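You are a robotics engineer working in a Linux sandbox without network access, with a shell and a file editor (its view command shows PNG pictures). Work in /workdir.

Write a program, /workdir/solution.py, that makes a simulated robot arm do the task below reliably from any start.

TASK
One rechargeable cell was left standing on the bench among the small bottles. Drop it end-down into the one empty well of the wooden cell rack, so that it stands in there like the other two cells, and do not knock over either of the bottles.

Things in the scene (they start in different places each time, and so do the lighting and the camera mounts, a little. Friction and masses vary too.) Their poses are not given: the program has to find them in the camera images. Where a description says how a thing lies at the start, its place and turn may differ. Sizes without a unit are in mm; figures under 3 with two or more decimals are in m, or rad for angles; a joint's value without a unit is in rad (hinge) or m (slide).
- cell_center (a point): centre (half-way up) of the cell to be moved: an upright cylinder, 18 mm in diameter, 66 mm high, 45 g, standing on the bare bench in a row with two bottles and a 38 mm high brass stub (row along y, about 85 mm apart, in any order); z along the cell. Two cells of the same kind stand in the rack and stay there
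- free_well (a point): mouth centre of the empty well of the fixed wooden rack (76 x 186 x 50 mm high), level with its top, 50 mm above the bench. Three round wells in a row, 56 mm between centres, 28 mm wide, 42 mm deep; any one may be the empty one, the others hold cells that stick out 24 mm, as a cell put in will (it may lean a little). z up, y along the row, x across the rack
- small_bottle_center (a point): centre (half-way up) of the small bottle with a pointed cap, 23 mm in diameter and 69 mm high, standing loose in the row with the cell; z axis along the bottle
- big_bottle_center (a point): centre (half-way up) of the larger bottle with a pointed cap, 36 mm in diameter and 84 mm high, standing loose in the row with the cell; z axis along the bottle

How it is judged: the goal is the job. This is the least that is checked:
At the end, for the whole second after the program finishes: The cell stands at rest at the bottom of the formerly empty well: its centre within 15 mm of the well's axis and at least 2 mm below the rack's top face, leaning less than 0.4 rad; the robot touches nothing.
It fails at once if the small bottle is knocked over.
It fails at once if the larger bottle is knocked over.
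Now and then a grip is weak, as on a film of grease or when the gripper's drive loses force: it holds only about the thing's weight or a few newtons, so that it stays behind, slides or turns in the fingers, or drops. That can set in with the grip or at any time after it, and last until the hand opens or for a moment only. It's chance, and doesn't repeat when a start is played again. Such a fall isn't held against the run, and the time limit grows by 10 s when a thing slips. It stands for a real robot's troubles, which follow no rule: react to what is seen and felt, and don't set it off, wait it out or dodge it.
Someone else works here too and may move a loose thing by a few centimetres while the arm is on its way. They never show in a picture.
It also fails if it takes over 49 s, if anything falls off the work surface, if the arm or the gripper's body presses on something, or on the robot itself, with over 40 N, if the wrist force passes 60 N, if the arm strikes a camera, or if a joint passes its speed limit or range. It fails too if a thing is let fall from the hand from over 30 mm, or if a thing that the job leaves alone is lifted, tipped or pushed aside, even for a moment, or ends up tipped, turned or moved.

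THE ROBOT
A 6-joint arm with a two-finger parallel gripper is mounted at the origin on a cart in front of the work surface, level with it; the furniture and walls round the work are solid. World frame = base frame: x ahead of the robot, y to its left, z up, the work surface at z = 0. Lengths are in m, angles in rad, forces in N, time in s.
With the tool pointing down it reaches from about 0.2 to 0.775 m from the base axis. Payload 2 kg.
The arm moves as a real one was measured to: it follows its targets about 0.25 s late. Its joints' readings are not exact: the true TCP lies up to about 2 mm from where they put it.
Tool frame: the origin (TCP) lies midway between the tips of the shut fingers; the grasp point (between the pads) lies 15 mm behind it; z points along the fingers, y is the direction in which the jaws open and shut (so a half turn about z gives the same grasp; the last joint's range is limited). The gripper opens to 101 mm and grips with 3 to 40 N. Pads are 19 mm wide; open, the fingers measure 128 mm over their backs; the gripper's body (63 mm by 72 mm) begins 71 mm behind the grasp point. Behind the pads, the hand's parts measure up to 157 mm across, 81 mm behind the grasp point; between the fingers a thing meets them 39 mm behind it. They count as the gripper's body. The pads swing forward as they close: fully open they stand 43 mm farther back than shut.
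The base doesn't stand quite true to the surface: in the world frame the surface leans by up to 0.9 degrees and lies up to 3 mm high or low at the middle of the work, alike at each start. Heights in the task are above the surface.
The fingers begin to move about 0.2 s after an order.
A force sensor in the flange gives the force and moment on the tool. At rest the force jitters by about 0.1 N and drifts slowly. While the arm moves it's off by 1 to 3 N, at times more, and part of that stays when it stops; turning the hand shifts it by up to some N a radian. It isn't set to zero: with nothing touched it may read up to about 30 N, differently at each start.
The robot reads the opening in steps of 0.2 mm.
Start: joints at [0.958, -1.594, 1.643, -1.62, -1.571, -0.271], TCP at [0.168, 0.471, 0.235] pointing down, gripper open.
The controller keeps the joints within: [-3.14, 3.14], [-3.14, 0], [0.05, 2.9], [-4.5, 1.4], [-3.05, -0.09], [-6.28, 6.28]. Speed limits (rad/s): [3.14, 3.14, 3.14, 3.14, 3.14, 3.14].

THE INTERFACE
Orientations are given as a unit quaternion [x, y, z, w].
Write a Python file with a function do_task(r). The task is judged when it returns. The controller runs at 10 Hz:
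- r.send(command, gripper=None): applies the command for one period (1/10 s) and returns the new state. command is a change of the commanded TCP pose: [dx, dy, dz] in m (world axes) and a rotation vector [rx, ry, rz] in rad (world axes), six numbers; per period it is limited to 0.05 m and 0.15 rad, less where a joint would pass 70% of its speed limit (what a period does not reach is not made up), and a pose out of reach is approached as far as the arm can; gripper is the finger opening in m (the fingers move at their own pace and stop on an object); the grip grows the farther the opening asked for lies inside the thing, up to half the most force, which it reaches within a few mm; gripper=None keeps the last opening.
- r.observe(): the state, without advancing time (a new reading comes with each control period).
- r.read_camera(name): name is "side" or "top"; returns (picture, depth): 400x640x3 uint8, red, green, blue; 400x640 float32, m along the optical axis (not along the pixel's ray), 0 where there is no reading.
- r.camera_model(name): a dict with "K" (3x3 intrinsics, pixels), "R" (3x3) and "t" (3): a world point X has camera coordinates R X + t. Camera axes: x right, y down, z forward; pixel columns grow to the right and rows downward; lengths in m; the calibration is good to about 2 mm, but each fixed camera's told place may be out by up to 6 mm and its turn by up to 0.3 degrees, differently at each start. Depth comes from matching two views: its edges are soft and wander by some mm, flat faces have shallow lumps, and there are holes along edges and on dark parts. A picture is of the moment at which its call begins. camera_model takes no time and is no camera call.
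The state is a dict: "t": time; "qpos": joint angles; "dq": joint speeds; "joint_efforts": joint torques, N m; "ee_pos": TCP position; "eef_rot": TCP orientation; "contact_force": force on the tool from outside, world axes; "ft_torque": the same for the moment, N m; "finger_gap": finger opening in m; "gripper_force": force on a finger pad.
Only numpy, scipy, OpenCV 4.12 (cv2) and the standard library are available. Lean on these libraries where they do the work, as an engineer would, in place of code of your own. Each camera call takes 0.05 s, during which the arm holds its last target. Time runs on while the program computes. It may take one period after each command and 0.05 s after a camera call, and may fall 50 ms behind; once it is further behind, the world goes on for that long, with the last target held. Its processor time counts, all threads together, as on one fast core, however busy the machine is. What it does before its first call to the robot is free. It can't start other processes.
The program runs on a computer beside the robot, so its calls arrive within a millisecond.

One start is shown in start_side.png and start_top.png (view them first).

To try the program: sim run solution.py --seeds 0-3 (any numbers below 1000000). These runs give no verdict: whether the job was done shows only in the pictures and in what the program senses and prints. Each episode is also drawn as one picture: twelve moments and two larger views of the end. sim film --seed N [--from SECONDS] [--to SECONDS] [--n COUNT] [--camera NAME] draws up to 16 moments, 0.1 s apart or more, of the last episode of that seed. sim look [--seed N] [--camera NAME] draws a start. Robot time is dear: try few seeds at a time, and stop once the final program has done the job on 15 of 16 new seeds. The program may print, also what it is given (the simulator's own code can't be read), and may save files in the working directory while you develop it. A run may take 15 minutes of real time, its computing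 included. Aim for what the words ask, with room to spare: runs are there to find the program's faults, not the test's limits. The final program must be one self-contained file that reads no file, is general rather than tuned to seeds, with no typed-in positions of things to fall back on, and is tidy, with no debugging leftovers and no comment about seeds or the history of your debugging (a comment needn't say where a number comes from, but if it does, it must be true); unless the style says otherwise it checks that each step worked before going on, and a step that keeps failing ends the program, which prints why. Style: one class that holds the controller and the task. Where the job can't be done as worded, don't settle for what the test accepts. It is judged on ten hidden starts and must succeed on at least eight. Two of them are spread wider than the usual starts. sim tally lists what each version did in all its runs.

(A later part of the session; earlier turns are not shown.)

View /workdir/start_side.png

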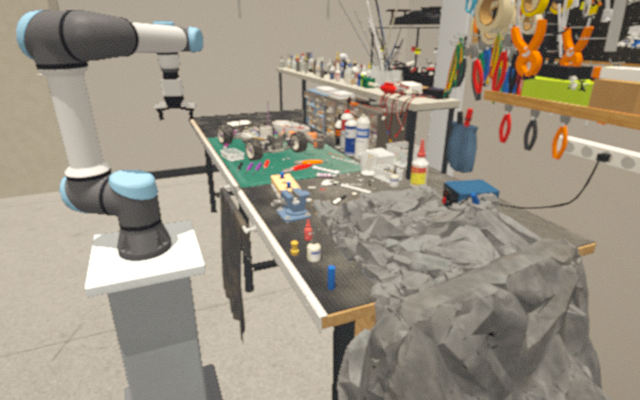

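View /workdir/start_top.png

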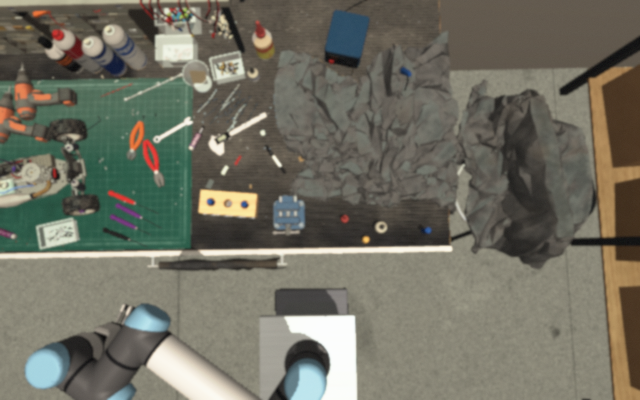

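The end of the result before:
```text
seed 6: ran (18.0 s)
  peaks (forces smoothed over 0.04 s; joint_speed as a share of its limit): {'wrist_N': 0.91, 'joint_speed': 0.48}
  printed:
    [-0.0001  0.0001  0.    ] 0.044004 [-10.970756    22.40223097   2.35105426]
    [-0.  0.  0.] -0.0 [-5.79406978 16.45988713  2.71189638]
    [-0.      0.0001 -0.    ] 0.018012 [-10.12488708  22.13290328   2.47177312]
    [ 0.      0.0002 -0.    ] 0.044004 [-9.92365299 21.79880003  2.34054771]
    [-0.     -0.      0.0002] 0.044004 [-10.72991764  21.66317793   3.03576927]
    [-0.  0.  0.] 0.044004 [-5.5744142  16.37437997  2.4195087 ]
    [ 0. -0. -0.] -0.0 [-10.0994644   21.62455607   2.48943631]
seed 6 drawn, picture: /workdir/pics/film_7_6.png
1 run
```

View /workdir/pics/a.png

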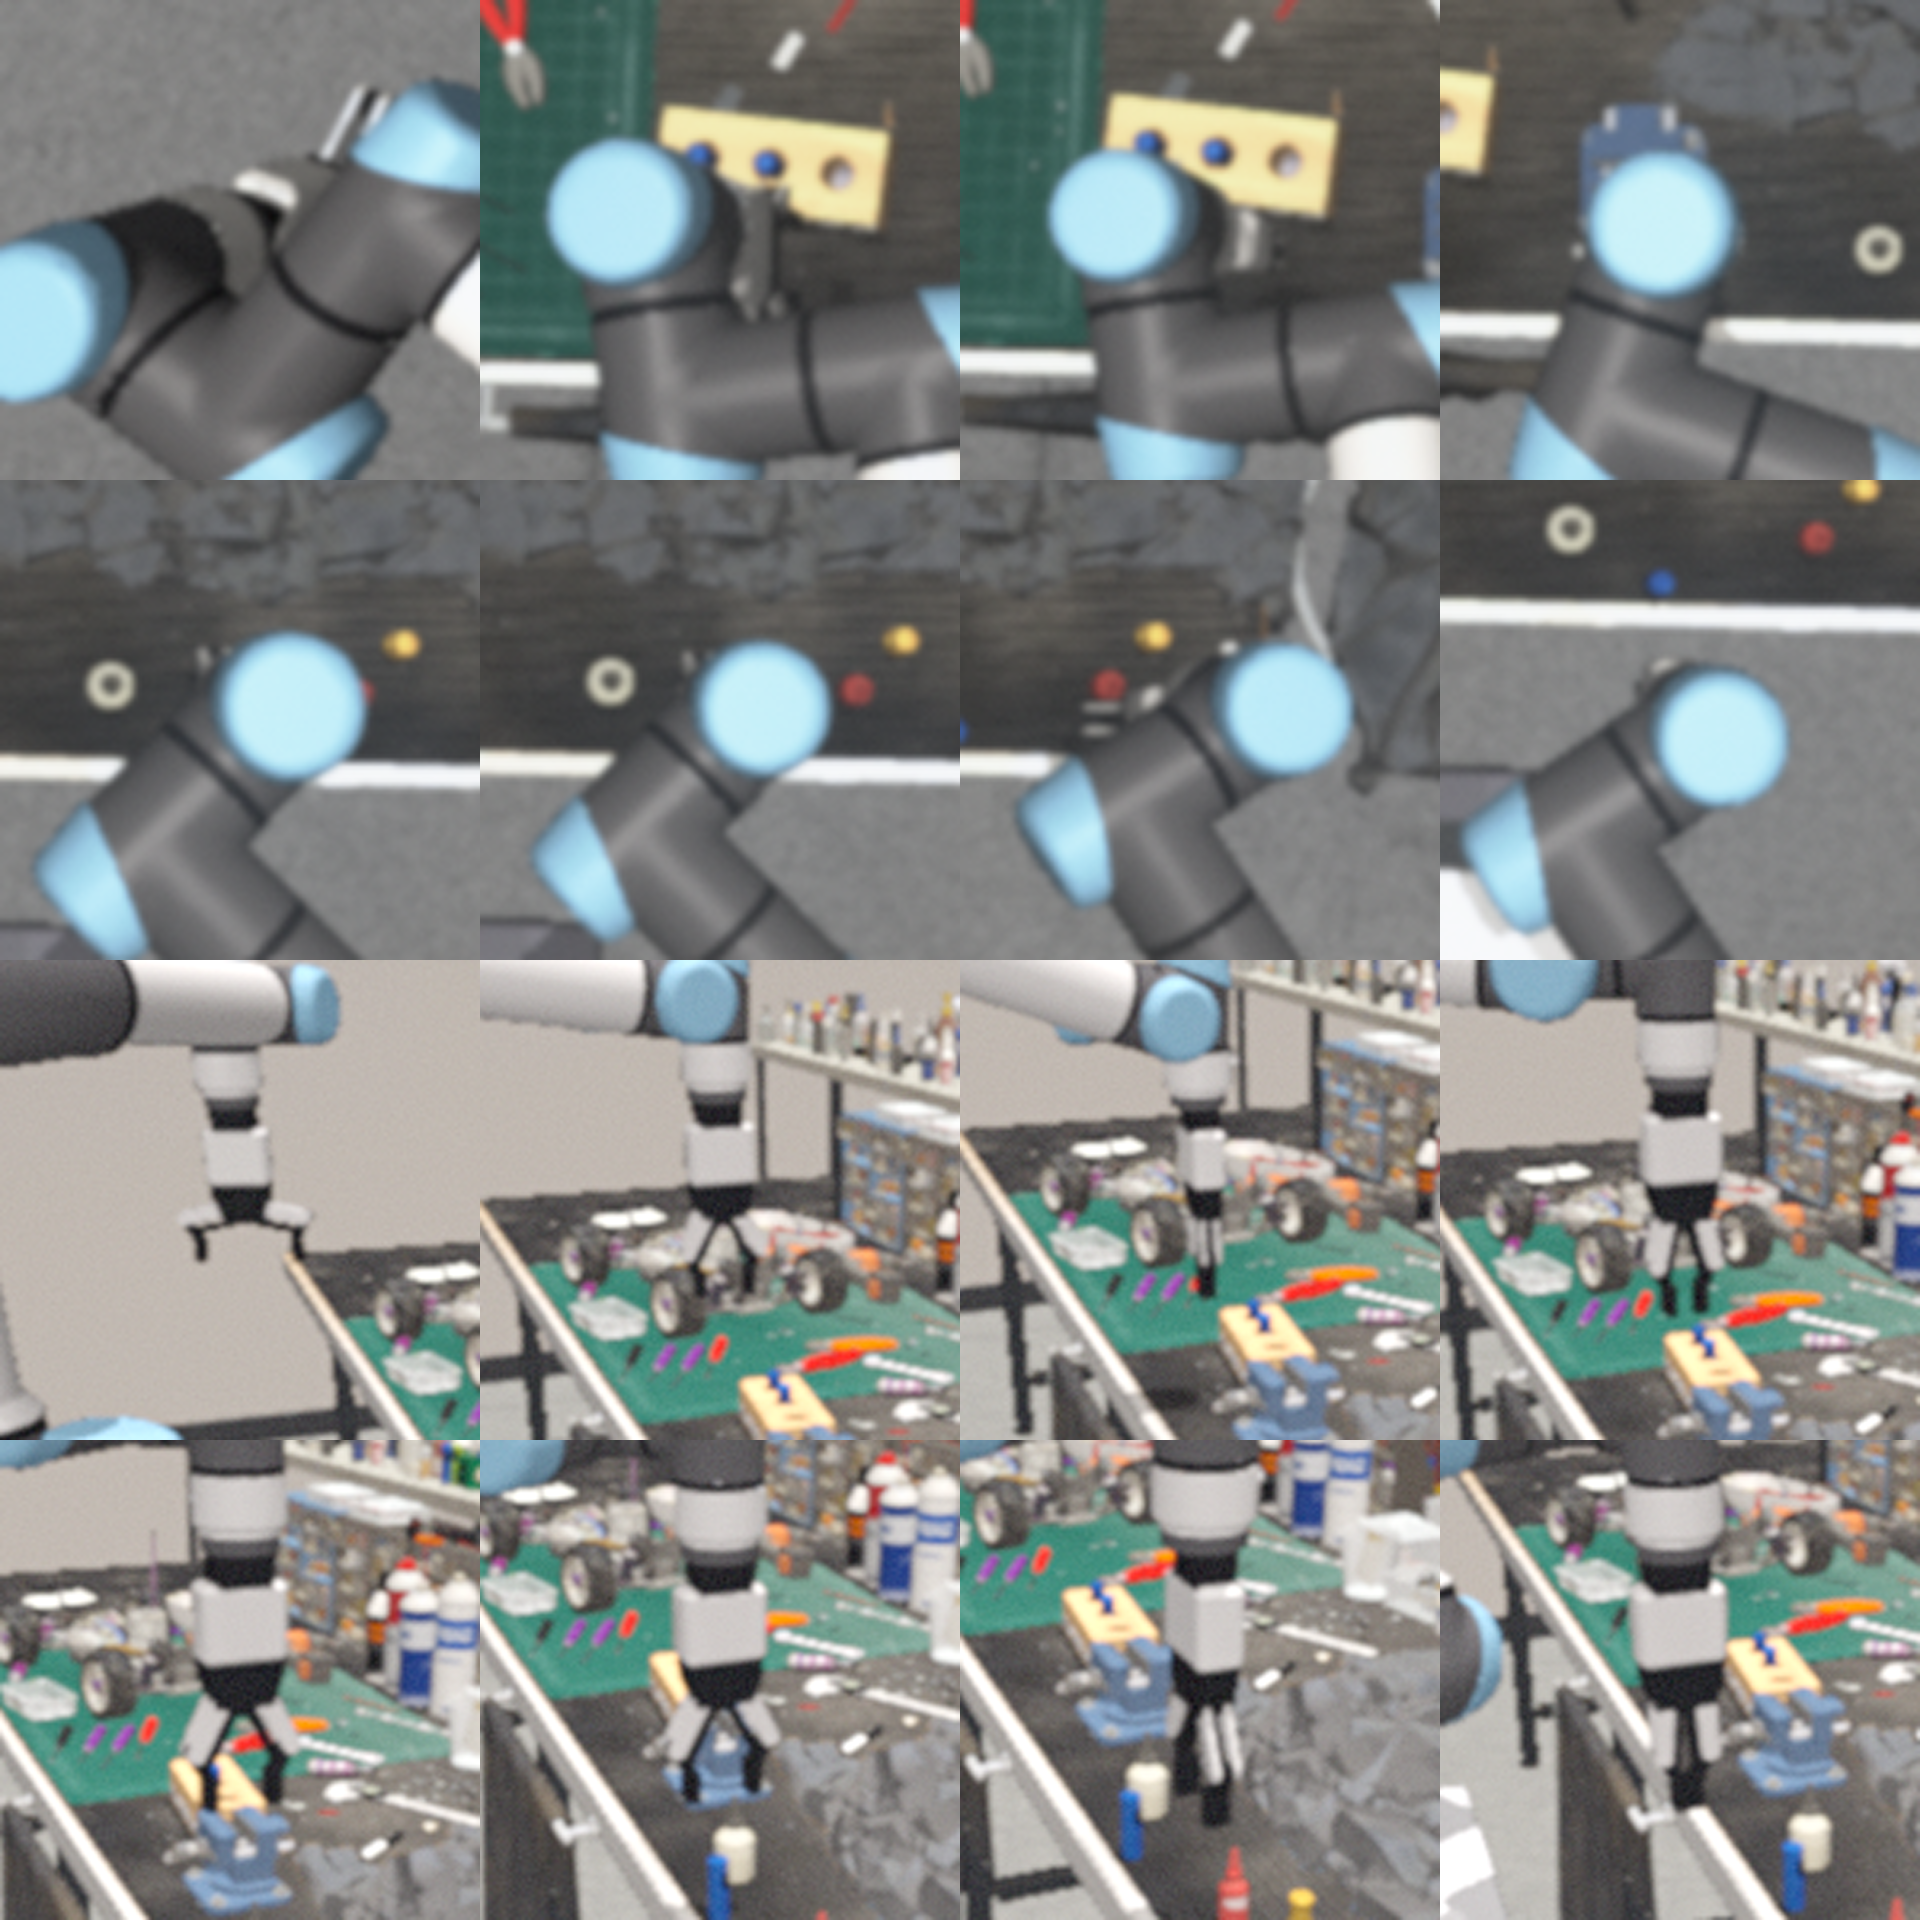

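```bash
cd /workdir; cat > dev/k.py <<'E'
import pickle,numpy as np,cv2
from scipy.spatial.transform import Rotation as Ro
from scipy.optimize import least_squares
from scipy.ndimage import map_coordinates
np.set_printoptions(precision=4,suppress=True,linewidth=160)
d=pickle.load(open('d2/0.pk','rb'))
def fk(q,p):
    T=np.diag([-1.,-1,1,1])
    for th,dd,a,al in zip(q,[p[0],0,0,p[3],p[4],p[5]],[0,p[1],p[2],0,0,0],[np.pi/2,0,0,np.pi/2,-np.pi/2,0]):
        c,s,ca,sa=np.cos(th),np.sin(th),np.cos(al),np.sin(al)
        T=T@np.array([[c,-s*ca,s*sa,a*c],[s,c*ca,-c*sa,a*s],[0,sa,ca,dd],[0,0,0,1]])
    return T
L=d['log']
f=least_squares(lambda p:np.concatenate([fk(s['qpos'],[p[0],p[1],p[2],p[3],p[4],.3])[:3,3]-s['ee_pos'] for s in L]),[.16,-.425,-.39,.13,.1])
print(f.x,np.abs(f.fun).max(), Ro.from_quat(L[0]['eef_rot']).as_matrix().T@fk(L[0]['qpos'],[*f.x,.3])[:3,:3])
m=d['top']
def cloud(m,dep):
    v,u=np.mgrid[:400,:640]
    return (np.stack([u,v,np.ones_like(u)],-1)@np.linalg.inv(m['K']).T*dep[...,None]-m['t'])@m['R']
def onz(m,uv,z):
    C=-m['R'].T@m['t'];r=np.c_[uv,np.ones(len(uv))]@np.linalg.inv(m['K']).T@m['R']
    return C+r*((z-C[2])/r[:,2])[:,None]
print(-m['R'].T@m['t'])
for sh in d['shots']:
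    im,dep=sh['top'];im=im.astype(float);p=sh['s']['ee_pos'];P=cloud(m,dep)
    k=(np.linalg.norm(P[...,:2]-p[:2],axis=-1)<.02)&(P[...,2]>p[2]+.25)&(dep>0)
    h=np.median(P[k][:,2])-p[2]
    q=m['K']@(m['R']@(p+[0,0,.365])+m['t']);c=q[:2]/q[2]
    a=np.linspace(0,2*np.pi,48,endpoint=False);rr=np.arange(0,28,.1)
    out=[]
    for F,fr in((im[...,2]-im[...,0],.3),(im[...,2],.8)):
        U=c[0]+np.outer(np.cos(a),rr);V=c[1]+np.outer(np.sin(a),rr)
        pr=map_coordinates(F,[V,U],order=1);i=np.argmax(pr<fr*np.median(pr[:,:60]),1)
        X=onz(m,np.c_[U[range(48),i],V[range(48),i]],p[2]+.365)[:,:2]
        g=least_squares(lambda x:np.linalg.norm(X-x[:2],axis=1)-x[2],[*p[:2],.035],loss='soft_l1',f_scale=.0005)
        out+=[(g.x-[*p[:2],0])*1e3,round(np.std(g.fun)*1e3,2)]
    print(p,round(h,4),im[int(c[1]),int(c[0])],*out)
for k in range(6):
    e=pickle.load(open(f'data/{k}.pk','rb'))
    for n in('top','side'):
        D=np.array([x[1] for x in e[n]]);D[D==0]=np.nan
        P=cloud(e[n+'_m'],np.nan_to_num(np.nanmedian(D,0))).reshape(-1,3)
        P=P[(P[:,0]>.4)&(P[:,0]<.8)&(P[:,1]>-.42)&(P[:,1]<.5)&(abs(P[:,2])<.025)]
        g=least_squares(lambda x:x[0]+(P[:,:2]-[.47,0])@x[1:]-P[:,2],[0,0,0],loss='cauchy',f_scale=.002)
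        print(k,n,g.x,end='   ')
    print()
for s in L[:28]: print(round(s['t'],2),s['ee_pos'],s['finger_gap'],s['contact_force'])
E
python3 -W ignore dev/k.py
```

```text
[ 0.1295 -0.425  -0.392   0.134   0.1   ] 2.1491316465227506e-05 [[ 0. -1. -0.]
 [ 1.  0. -0.]
 [ 0. -0.  1.]]
[ 0.3652 -0.0511  1.4096]
[0.1676 0.4711 0.235 ] 0.3897 [180. 231. 247.] [-4.7777  4.5039 41.0692] 10.39 [-8.6475 11.4574 34.7622] 0.36
[0.4499 0.2201 0.2   ] 0.3914 [189. 234. 248.] [177321.7117 459031.1872 492091.425 ] 15.98 [-0.7831  6.8066 34.5037] 0.24
[0.45 0.22 0.12] 0.3916 [189. 235. 247.] [ -2.6568 -23.5584  24.3112] 11.04 [-0.8744  5.9562 34.4938] 0.32
[0.42   0.0001 0.2   ] 0.3914 [204. 242. 249.] [ 1.3427  1.5887 42.2567] 13.78 [-0.5013  1.8515 34.8963] 0.22
[ 0.4    -0.1998  0.2   ] 0.3913 [198. 240. 249.] [ 0.0383 -1.1542 40.3493] 0.83 [ 0.1385 -3.151  34.8777] 2.52
[ 0.4    -0.2     0.1102] 0.3912 [198. 240. 249.] [ 0.2268 -1.3887 40.7161] 0.75 [ 0.0416 -2.9206 34.7736] 2.5
[ 0.4  -0.35  0.11] 0.3925 [189. 235. 248.] [ 1.4289 -3.5773 40.6095] 1.07 [ 1.2042 -6.7129 34.693 ] 0.28
[ 0.3  -0.2   0.11] 0.392 [199. 240. 249.] [-0.7193 -1.1254 40.6845] 0.82 [-2.0079 -3.1187 34.9776] 0.21
0 top [ 0.0021  0.0023 -0.0034]   0 side [ 0.0043  0.0094 -0.0004]   
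1 top [ 0.0016  0.0004 -0.0026]   1 side [-0.0043  0.005  -0.0085]   
2 top [ 0.0001 -0.0034 -0.0083]   2 side [-0.0029 -0.0048 -0.0087]   
3 top [-0.0007  0.0002 -0.0053]   3 side [-0.0043  0.006  -0.004 ]   
4 top [-0.0074  0.0023 -0.0059]   4 side [ 0.008   0.0105 -0.0028]   
5 top [-0.0123  0.0011 -0.0053]   5 side [ 0.0016 -0.0047 -0.0026]   
0.2 [0.1677 0.471  0.235 ] 0.100776 [-8.6807 21.6072  2.182 ]
0.3 [0.1687 0.4701 0.2349] 0.100776 [-9.1437 21.4377  2.4758]
0.4 [0.1725 0.4667 0.2343] 0.09462000000000001 [-9.0264 22.4181  2.2766]
0.5 [0.1804 0.46   0.2334] 0.084816 [-9.5393 21.9996  2.8389]
0.6 [0.1926 0.4495 0.232 ] 0.07182000000000001 [-9.098  22.3501  2.7784]
0.7 [0.2089 0.4356 0.23  ] 0.056088000000000006 [-9.3371 22.1424  2.8101]
0.8 [0.2287 0.4186 0.2277] 0.044004 [-10.2881  21.759    3.0685]
0.9 [0.2511 0.3993 0.2249] 0.044004 [-9.1745 21.9827  2.2211]
1.0 [0.2754 0.3782 0.2219] 0.044004 [-9.7101 22.4965  2.667 ]
1.1 [0.3007 0.3561 0.2188] 0.044004 [-9.6687 21.9354  2.2835]
1.2 [0.3263 0.3336 0.2157] 0.044004 [-9.1738 22.0813  3.4235]
1.3 [0.3512 0.3115 0.2125] 0.044004 [-8.8024 22.1117  2.3976]
1.4 [0.3747 0.2903 0.2096] 0.044004 [-10.0693  21.6504   2.4179]
1.5 [0.396  0.2709 0.2069] 0.044004 [-10.8584  21.0746   2.3362]
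1.6 [0.4144 0.2539 0.2046] 0.044004 [-10.6227  20.9547   3.0071]
1.7 [0.4289 0.2404 0.2027] 0.044004 [-10.2068  21.52     1.9382]
1.8 [0.4389 0.2308 0.2014] 0.044004 [-10.1322  21.7881   2.3184]
1.9 [0.4446 0.2253 0.2007] 0.044004 [-10.4423  21.9461   2.014 ]
2.0 [0.4475 0.2225 0.2003] 0.044004 [-10.2426  21.9027   2.3481]
2.1 [0.4488 0.2211 0.2001] 0.044004 [-10.883   22.0573   2.5019]
2.2 [0.4495 0.2205 0.2   ] 0.044004 [-10.7503  22.2505   2.3664]
2.3 [0.4497 0.2202 0.2   ] 0.044004 [-10.9325  22.3614   2.3375]
2.4 [0.4499 0.2201 0.2   ] 0.044004 [-10.9708  22.4022   2.3511]
2.6 [0.45 0.22 0.2 ] 0.044004 [-10.5398  22.0771   2.445 ]
2.7 [0.45   0.22   0.1998] 0.044004 [-10.5365  22.4778   2.6132]
2.8 [0.45   0.22   0.1991] 0.032604 [-10.5267  21.8602   2.2428]
2.9 [0.45   0.22   0.1977] 0.019836 [-10.4672  21.8586   2.475 ]
3.0 [0.45   0.22   0.1954] 0.007296 [-9.9118 21.8056  2.551 ]
```

```bash
cd /workdir; cat > dev/v3.py <<'E'
import pickle,numpy as np,cv2
def blue(im):
    R,G,B=im.transpose(2,0,1)
    return (B-np.maximum(G,(R+G)/2+np.abs(R-G)*0+0*R))/(B+20),(B-np.maximum(R,G))/(B+20)
A=[];Bb=[]
for k in range(6):
    d=pickle.load(open(f'data/{k}.pk','rb'))
    for n,sl,L,s in(('side',(slice(140,310),slice(250,360)),A,2.9),('top',(slice(160,255),slice(150,460)),Bb,3.087)):
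        im=np.mean([x[0] for x in d[n]],0)[sl]
        b=blue(im)[1]
        z=cv2.applyColorMap(np.clip(b/.6*255,0,255).astype('u1'),cv2.COLORMAP_TURBO)
        L.append(cv2.resize((np.vstack if n=='side' else np.hstack)([im[...,::-1].astype('u1'),z]),None,fx=s,fy=s,interpolation=cv2.INTER_NEAREST))
cv2.imwrite('pics/a.png',np.hstack(A));cv2.imwrite('pics/b.png',np.vstack(Bb))
d=pickle.load(open(f'data/2.pk','rb'));im=np.mean([x[0] for x in d['top']],0).astype(int)
np.set_printoptions(linewidth=250)
for c in range(3):print(im[221,188:256,c])
for c in range(3):print(im[203:240,203,c])
E
python3 dev/v3.py
```

View /workdir/pics/a.png

View /workdir/pics/b.png

```text
[ 64  67  87 159 239 254 255 255 255 254 253 235 182 142 142 167 189 194 203 230 251 254 255 255 255 255 255 254 240 174 100  67  59  56  60 103 185 246 254 255 255 255 255 255 254 250 224 164 119 106 114 129 167 226 251 254 254 255 255 254 252 232
 166 111  82  68  63  61]
[ 96  77  79 130 204 240 246 247 247 245 234 198 146 116 122 154 181 191 197 214 233 244 247 247 247 247 246 238 213 158 116 104  97  85  71  90 151 218 241 246 247 247 246 246 242 226 187 143 114 106 107 112 137 187 228 241 245 245 245 243 231 193
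 134  92  73  65  61  59]
[ 83  70  69 100 149 185 197 198 198 193 176 143 106  86 100 138 170 185 187 187 189 196 200 199 200 200 197 189 178 171 172 176 169 145 110  95 121 161 188 197 199 198 197 196 188 172 154 144 140 138 129 114 114 141 171 188 194 194 194 190 173 139
  98  72  64  61  58  57]
[ 79  82  85  86  83  96 163 236 253 254 254 254 254 253 242 201 169 168 167 163 158 157 195 242 253 254 254 254 254 252 237 178 112  71  56  53  57]
[ 76  78  82  83  79  87 135 202 234 243 244 244 241 234 209 163 142 148 154 154 149 142 162 210 234 240 240 241 241 233 205 151 101  68  55  52  55]
[ 71  73  76  77  74  76 106 149 179 190 193 192 188 178 152 121 111 126 138 142 138 124 125 153 177 185 186 187 186 177 154 123  91  65  53  50  53]
```

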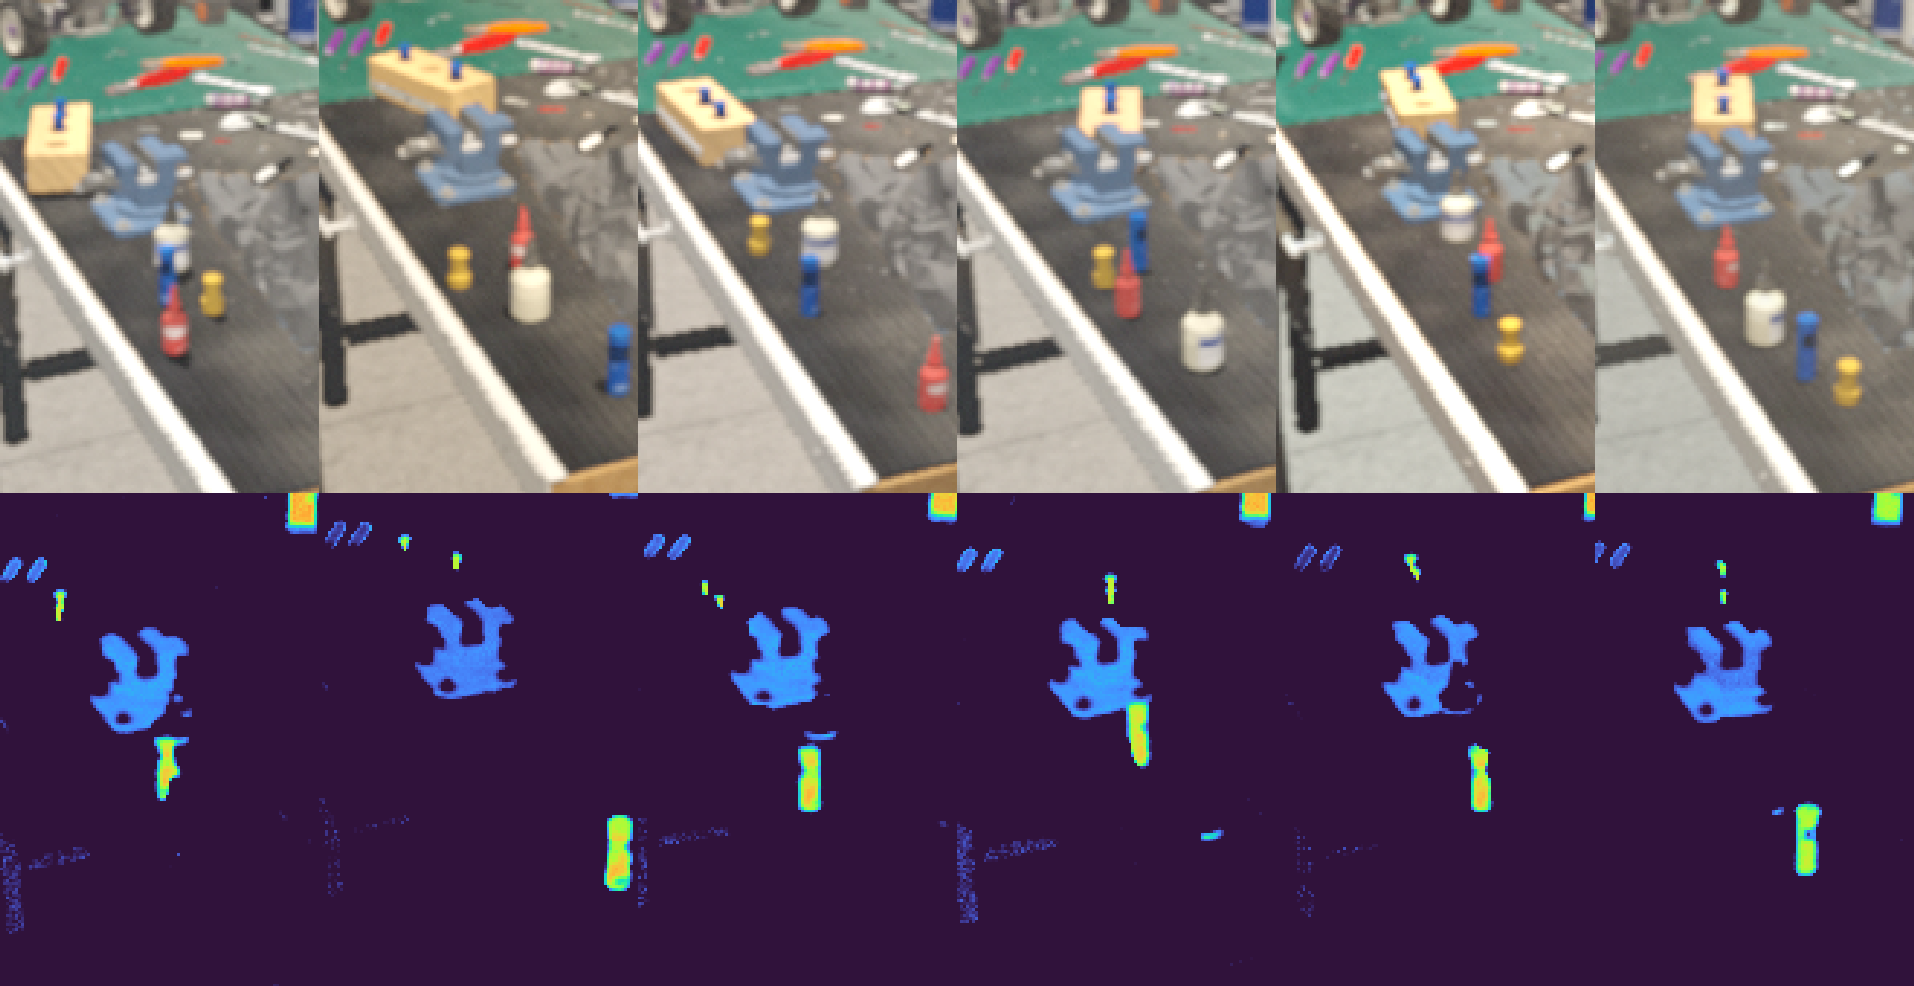

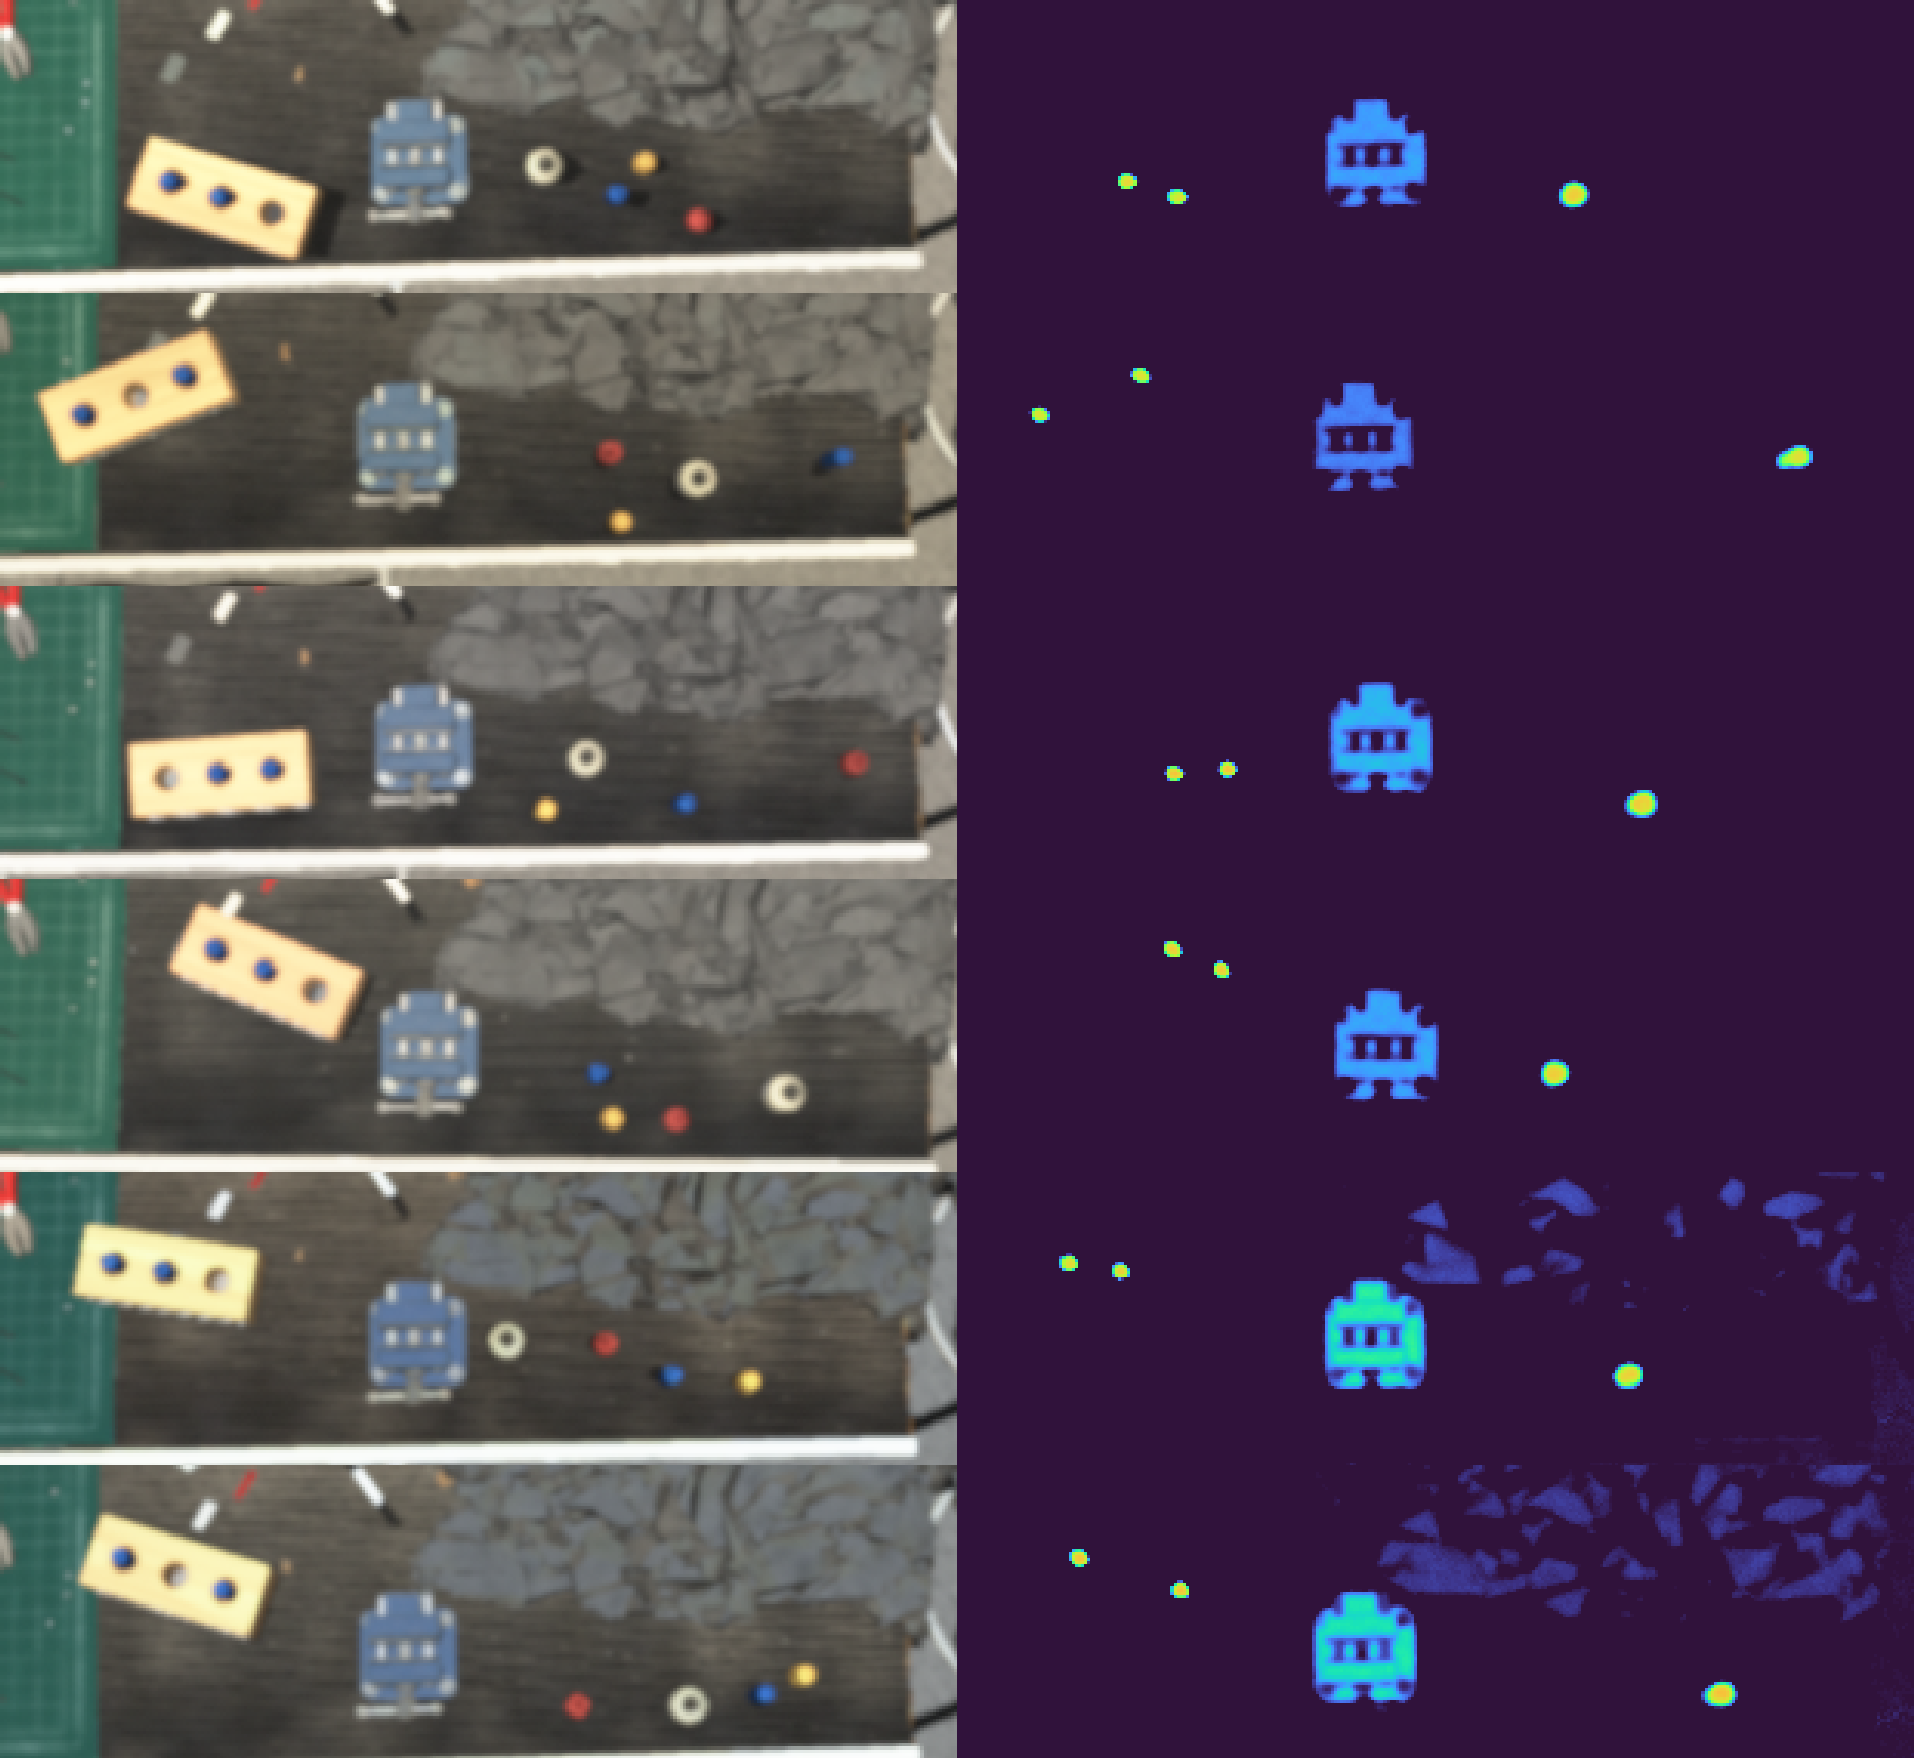

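```bash
cd /workdir; cat > dev/touch.py <<'E'
import numpy as np
from scipy.spatial.transform import Rotation as Ro
np.set_printoptions(precision=4,suppress=True,linewidth=200)
def do_task(r):
    s=r.observe(); cp=s['ee_pos'].copy(); cR=Ro.from_quat(s['eef_rot'])
    def go(p,g,tilt=0,w8=4):
        nonlocal cp,cR
        R=Ro.from_euler('y',tilt)*Ro.from_euler('x',np.pi)
        d=np.array(p)-cp; w=(R*cR.inv()).as_rotvec()
        n=int(max(np.linalg.norm(d)/.028,np.linalg.norm(w)/.08,3))+1
        u=np.linspace(0,1,n+1);u=u*u*(3-2*u)
        for a in np.diff(u): r.send(np.r_[d*a,w*a],g)
        cp=np.array(p,float);cR=R
        for i in range(w8): r.send(np.zeros(6),g)
    def touch(tag):
        f0=r.observe()['contact_force'];L=[]
        for i in range(40):
            s=r.send([0,0,-.001,0,0,0]);cp[2]-=.001
            L.append((s['ee_pos'][2]*1e3,s['contact_force'][2]-f0[2]))
            if L[-1][1]>3:break
        for i in range(3):
            s=r.send([0,0,.007*(i==0),0,0,0]);L.append((s['ee_pos'][2]*1e3,s['contact_force'][2]-f0[2]))
        cp[2]+=.007
        print(tag,cp[:2],np.round(L[-7:],1).tolist())
    go([.43,.17,.14],0,w8=0);go([.43,.17,.012],0);touch('g0')
    for g in(.018,.03,.04): go(cp.copy(),g);touch(g)
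    go([.43,.17,.03],0,w8=0);go([.43,.17,.03],0,tilt=.785,w8=0);go([.43,.17,.016],0,tilt=.785);touch('tilt')
    go([.43,.17,.15],0,w8=0);go([.43,-.39,.15],0,w8=0);go([.43,-.39,.012],0);touch('g0')
    go([.43,-.39,.15],0)
E
sim run dev/touch.py --seeds 3
```

```text
seed 3: stopped at 2.19 s: the force at the wrist passed 60 N (2.19 s)
  peaks (forces smoothed over 0.04 s; joint_speed as a share of its limit): {'wrist_N': 84.38, 'joint_speed': 0.27}
seed 3 drawn, picture: /workdir/pics/film_8_3.png
1 run
```

View /workdir/pics/film_8_3.png

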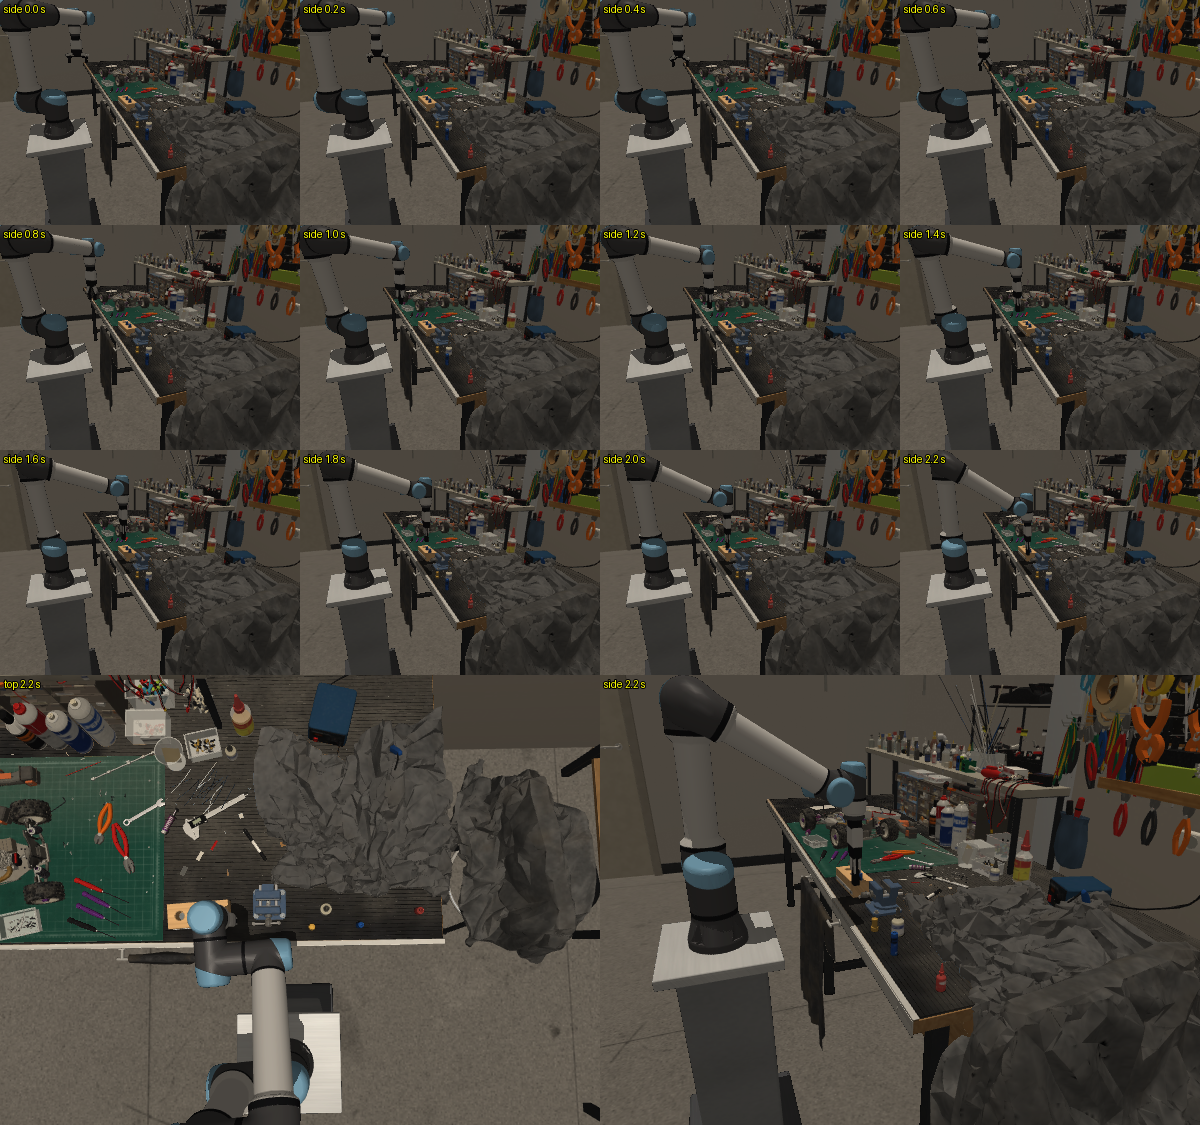

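```bash
cd /workdir; sed -i 's/\[.43,.17,/[.54,.22,/g; s/\[.43,-.39,/[.42,-.31,/g' dev/touch.py; sim run dev/touch.py --seeds 3
```

```text
seed 3: ran (21.8 s)
  peaks (forces smoothed over 0.04 s; joint_speed as a share of its limit): {'wrist_N': 24.3, 'joint_speed': 0.48}
  printed:
    g0 [0.54 0.22] [[1.4, 0.6], [0.4, 0.6], [-0.6, 0.7], [-1.4, 14.0], [-1.5, 22.4], [-0.9, 0.6], [0.7, 0.5]]
    0.018 [0.54 0.22] [[0.4, 0.2], [-0.6, 0.3], [-1.6, 0.2], [-2.6, 7.7], [-2.7, 17.7], [-2.0, 0.3], [-0.3, 0.1]]
    0.03 [0.54 0.22] [[-1.6, -0.1], [-2.6, 0.2], [-3.6, 0.1], [-4.4, 13.2], [-4.5, 21.7], [-3.9, 0.0], [-2.3, -0.0]]
    0.04 [0.54 0.22] [[-3.6, 1.0], [-4.6, 1.2], [-5.6, 0.9], [-6.4, 13.7], [-6.5, 22.4], [-5.9, 0.9], [-4.3, 0.5]]
    tilt [0.54 0.22] [[9.4, -0.3], [8.4, -0.7], [7.4, -0.1], [6.5, 5.6], [6.3, 11.0], [7.1, -0.0], [8.7, -0.3]]
    g0 [ 0.42 -0.31] [[5.4, 0.3], [4.4, 0.1], [3.4, 0.0], [2.5, 10.5], [2.4, 23.5], [3.0, -0.3], [4.7, -0.2]]
seed 3 drawn, picture: /workdir/pics/film_9_3.png
1 run
```

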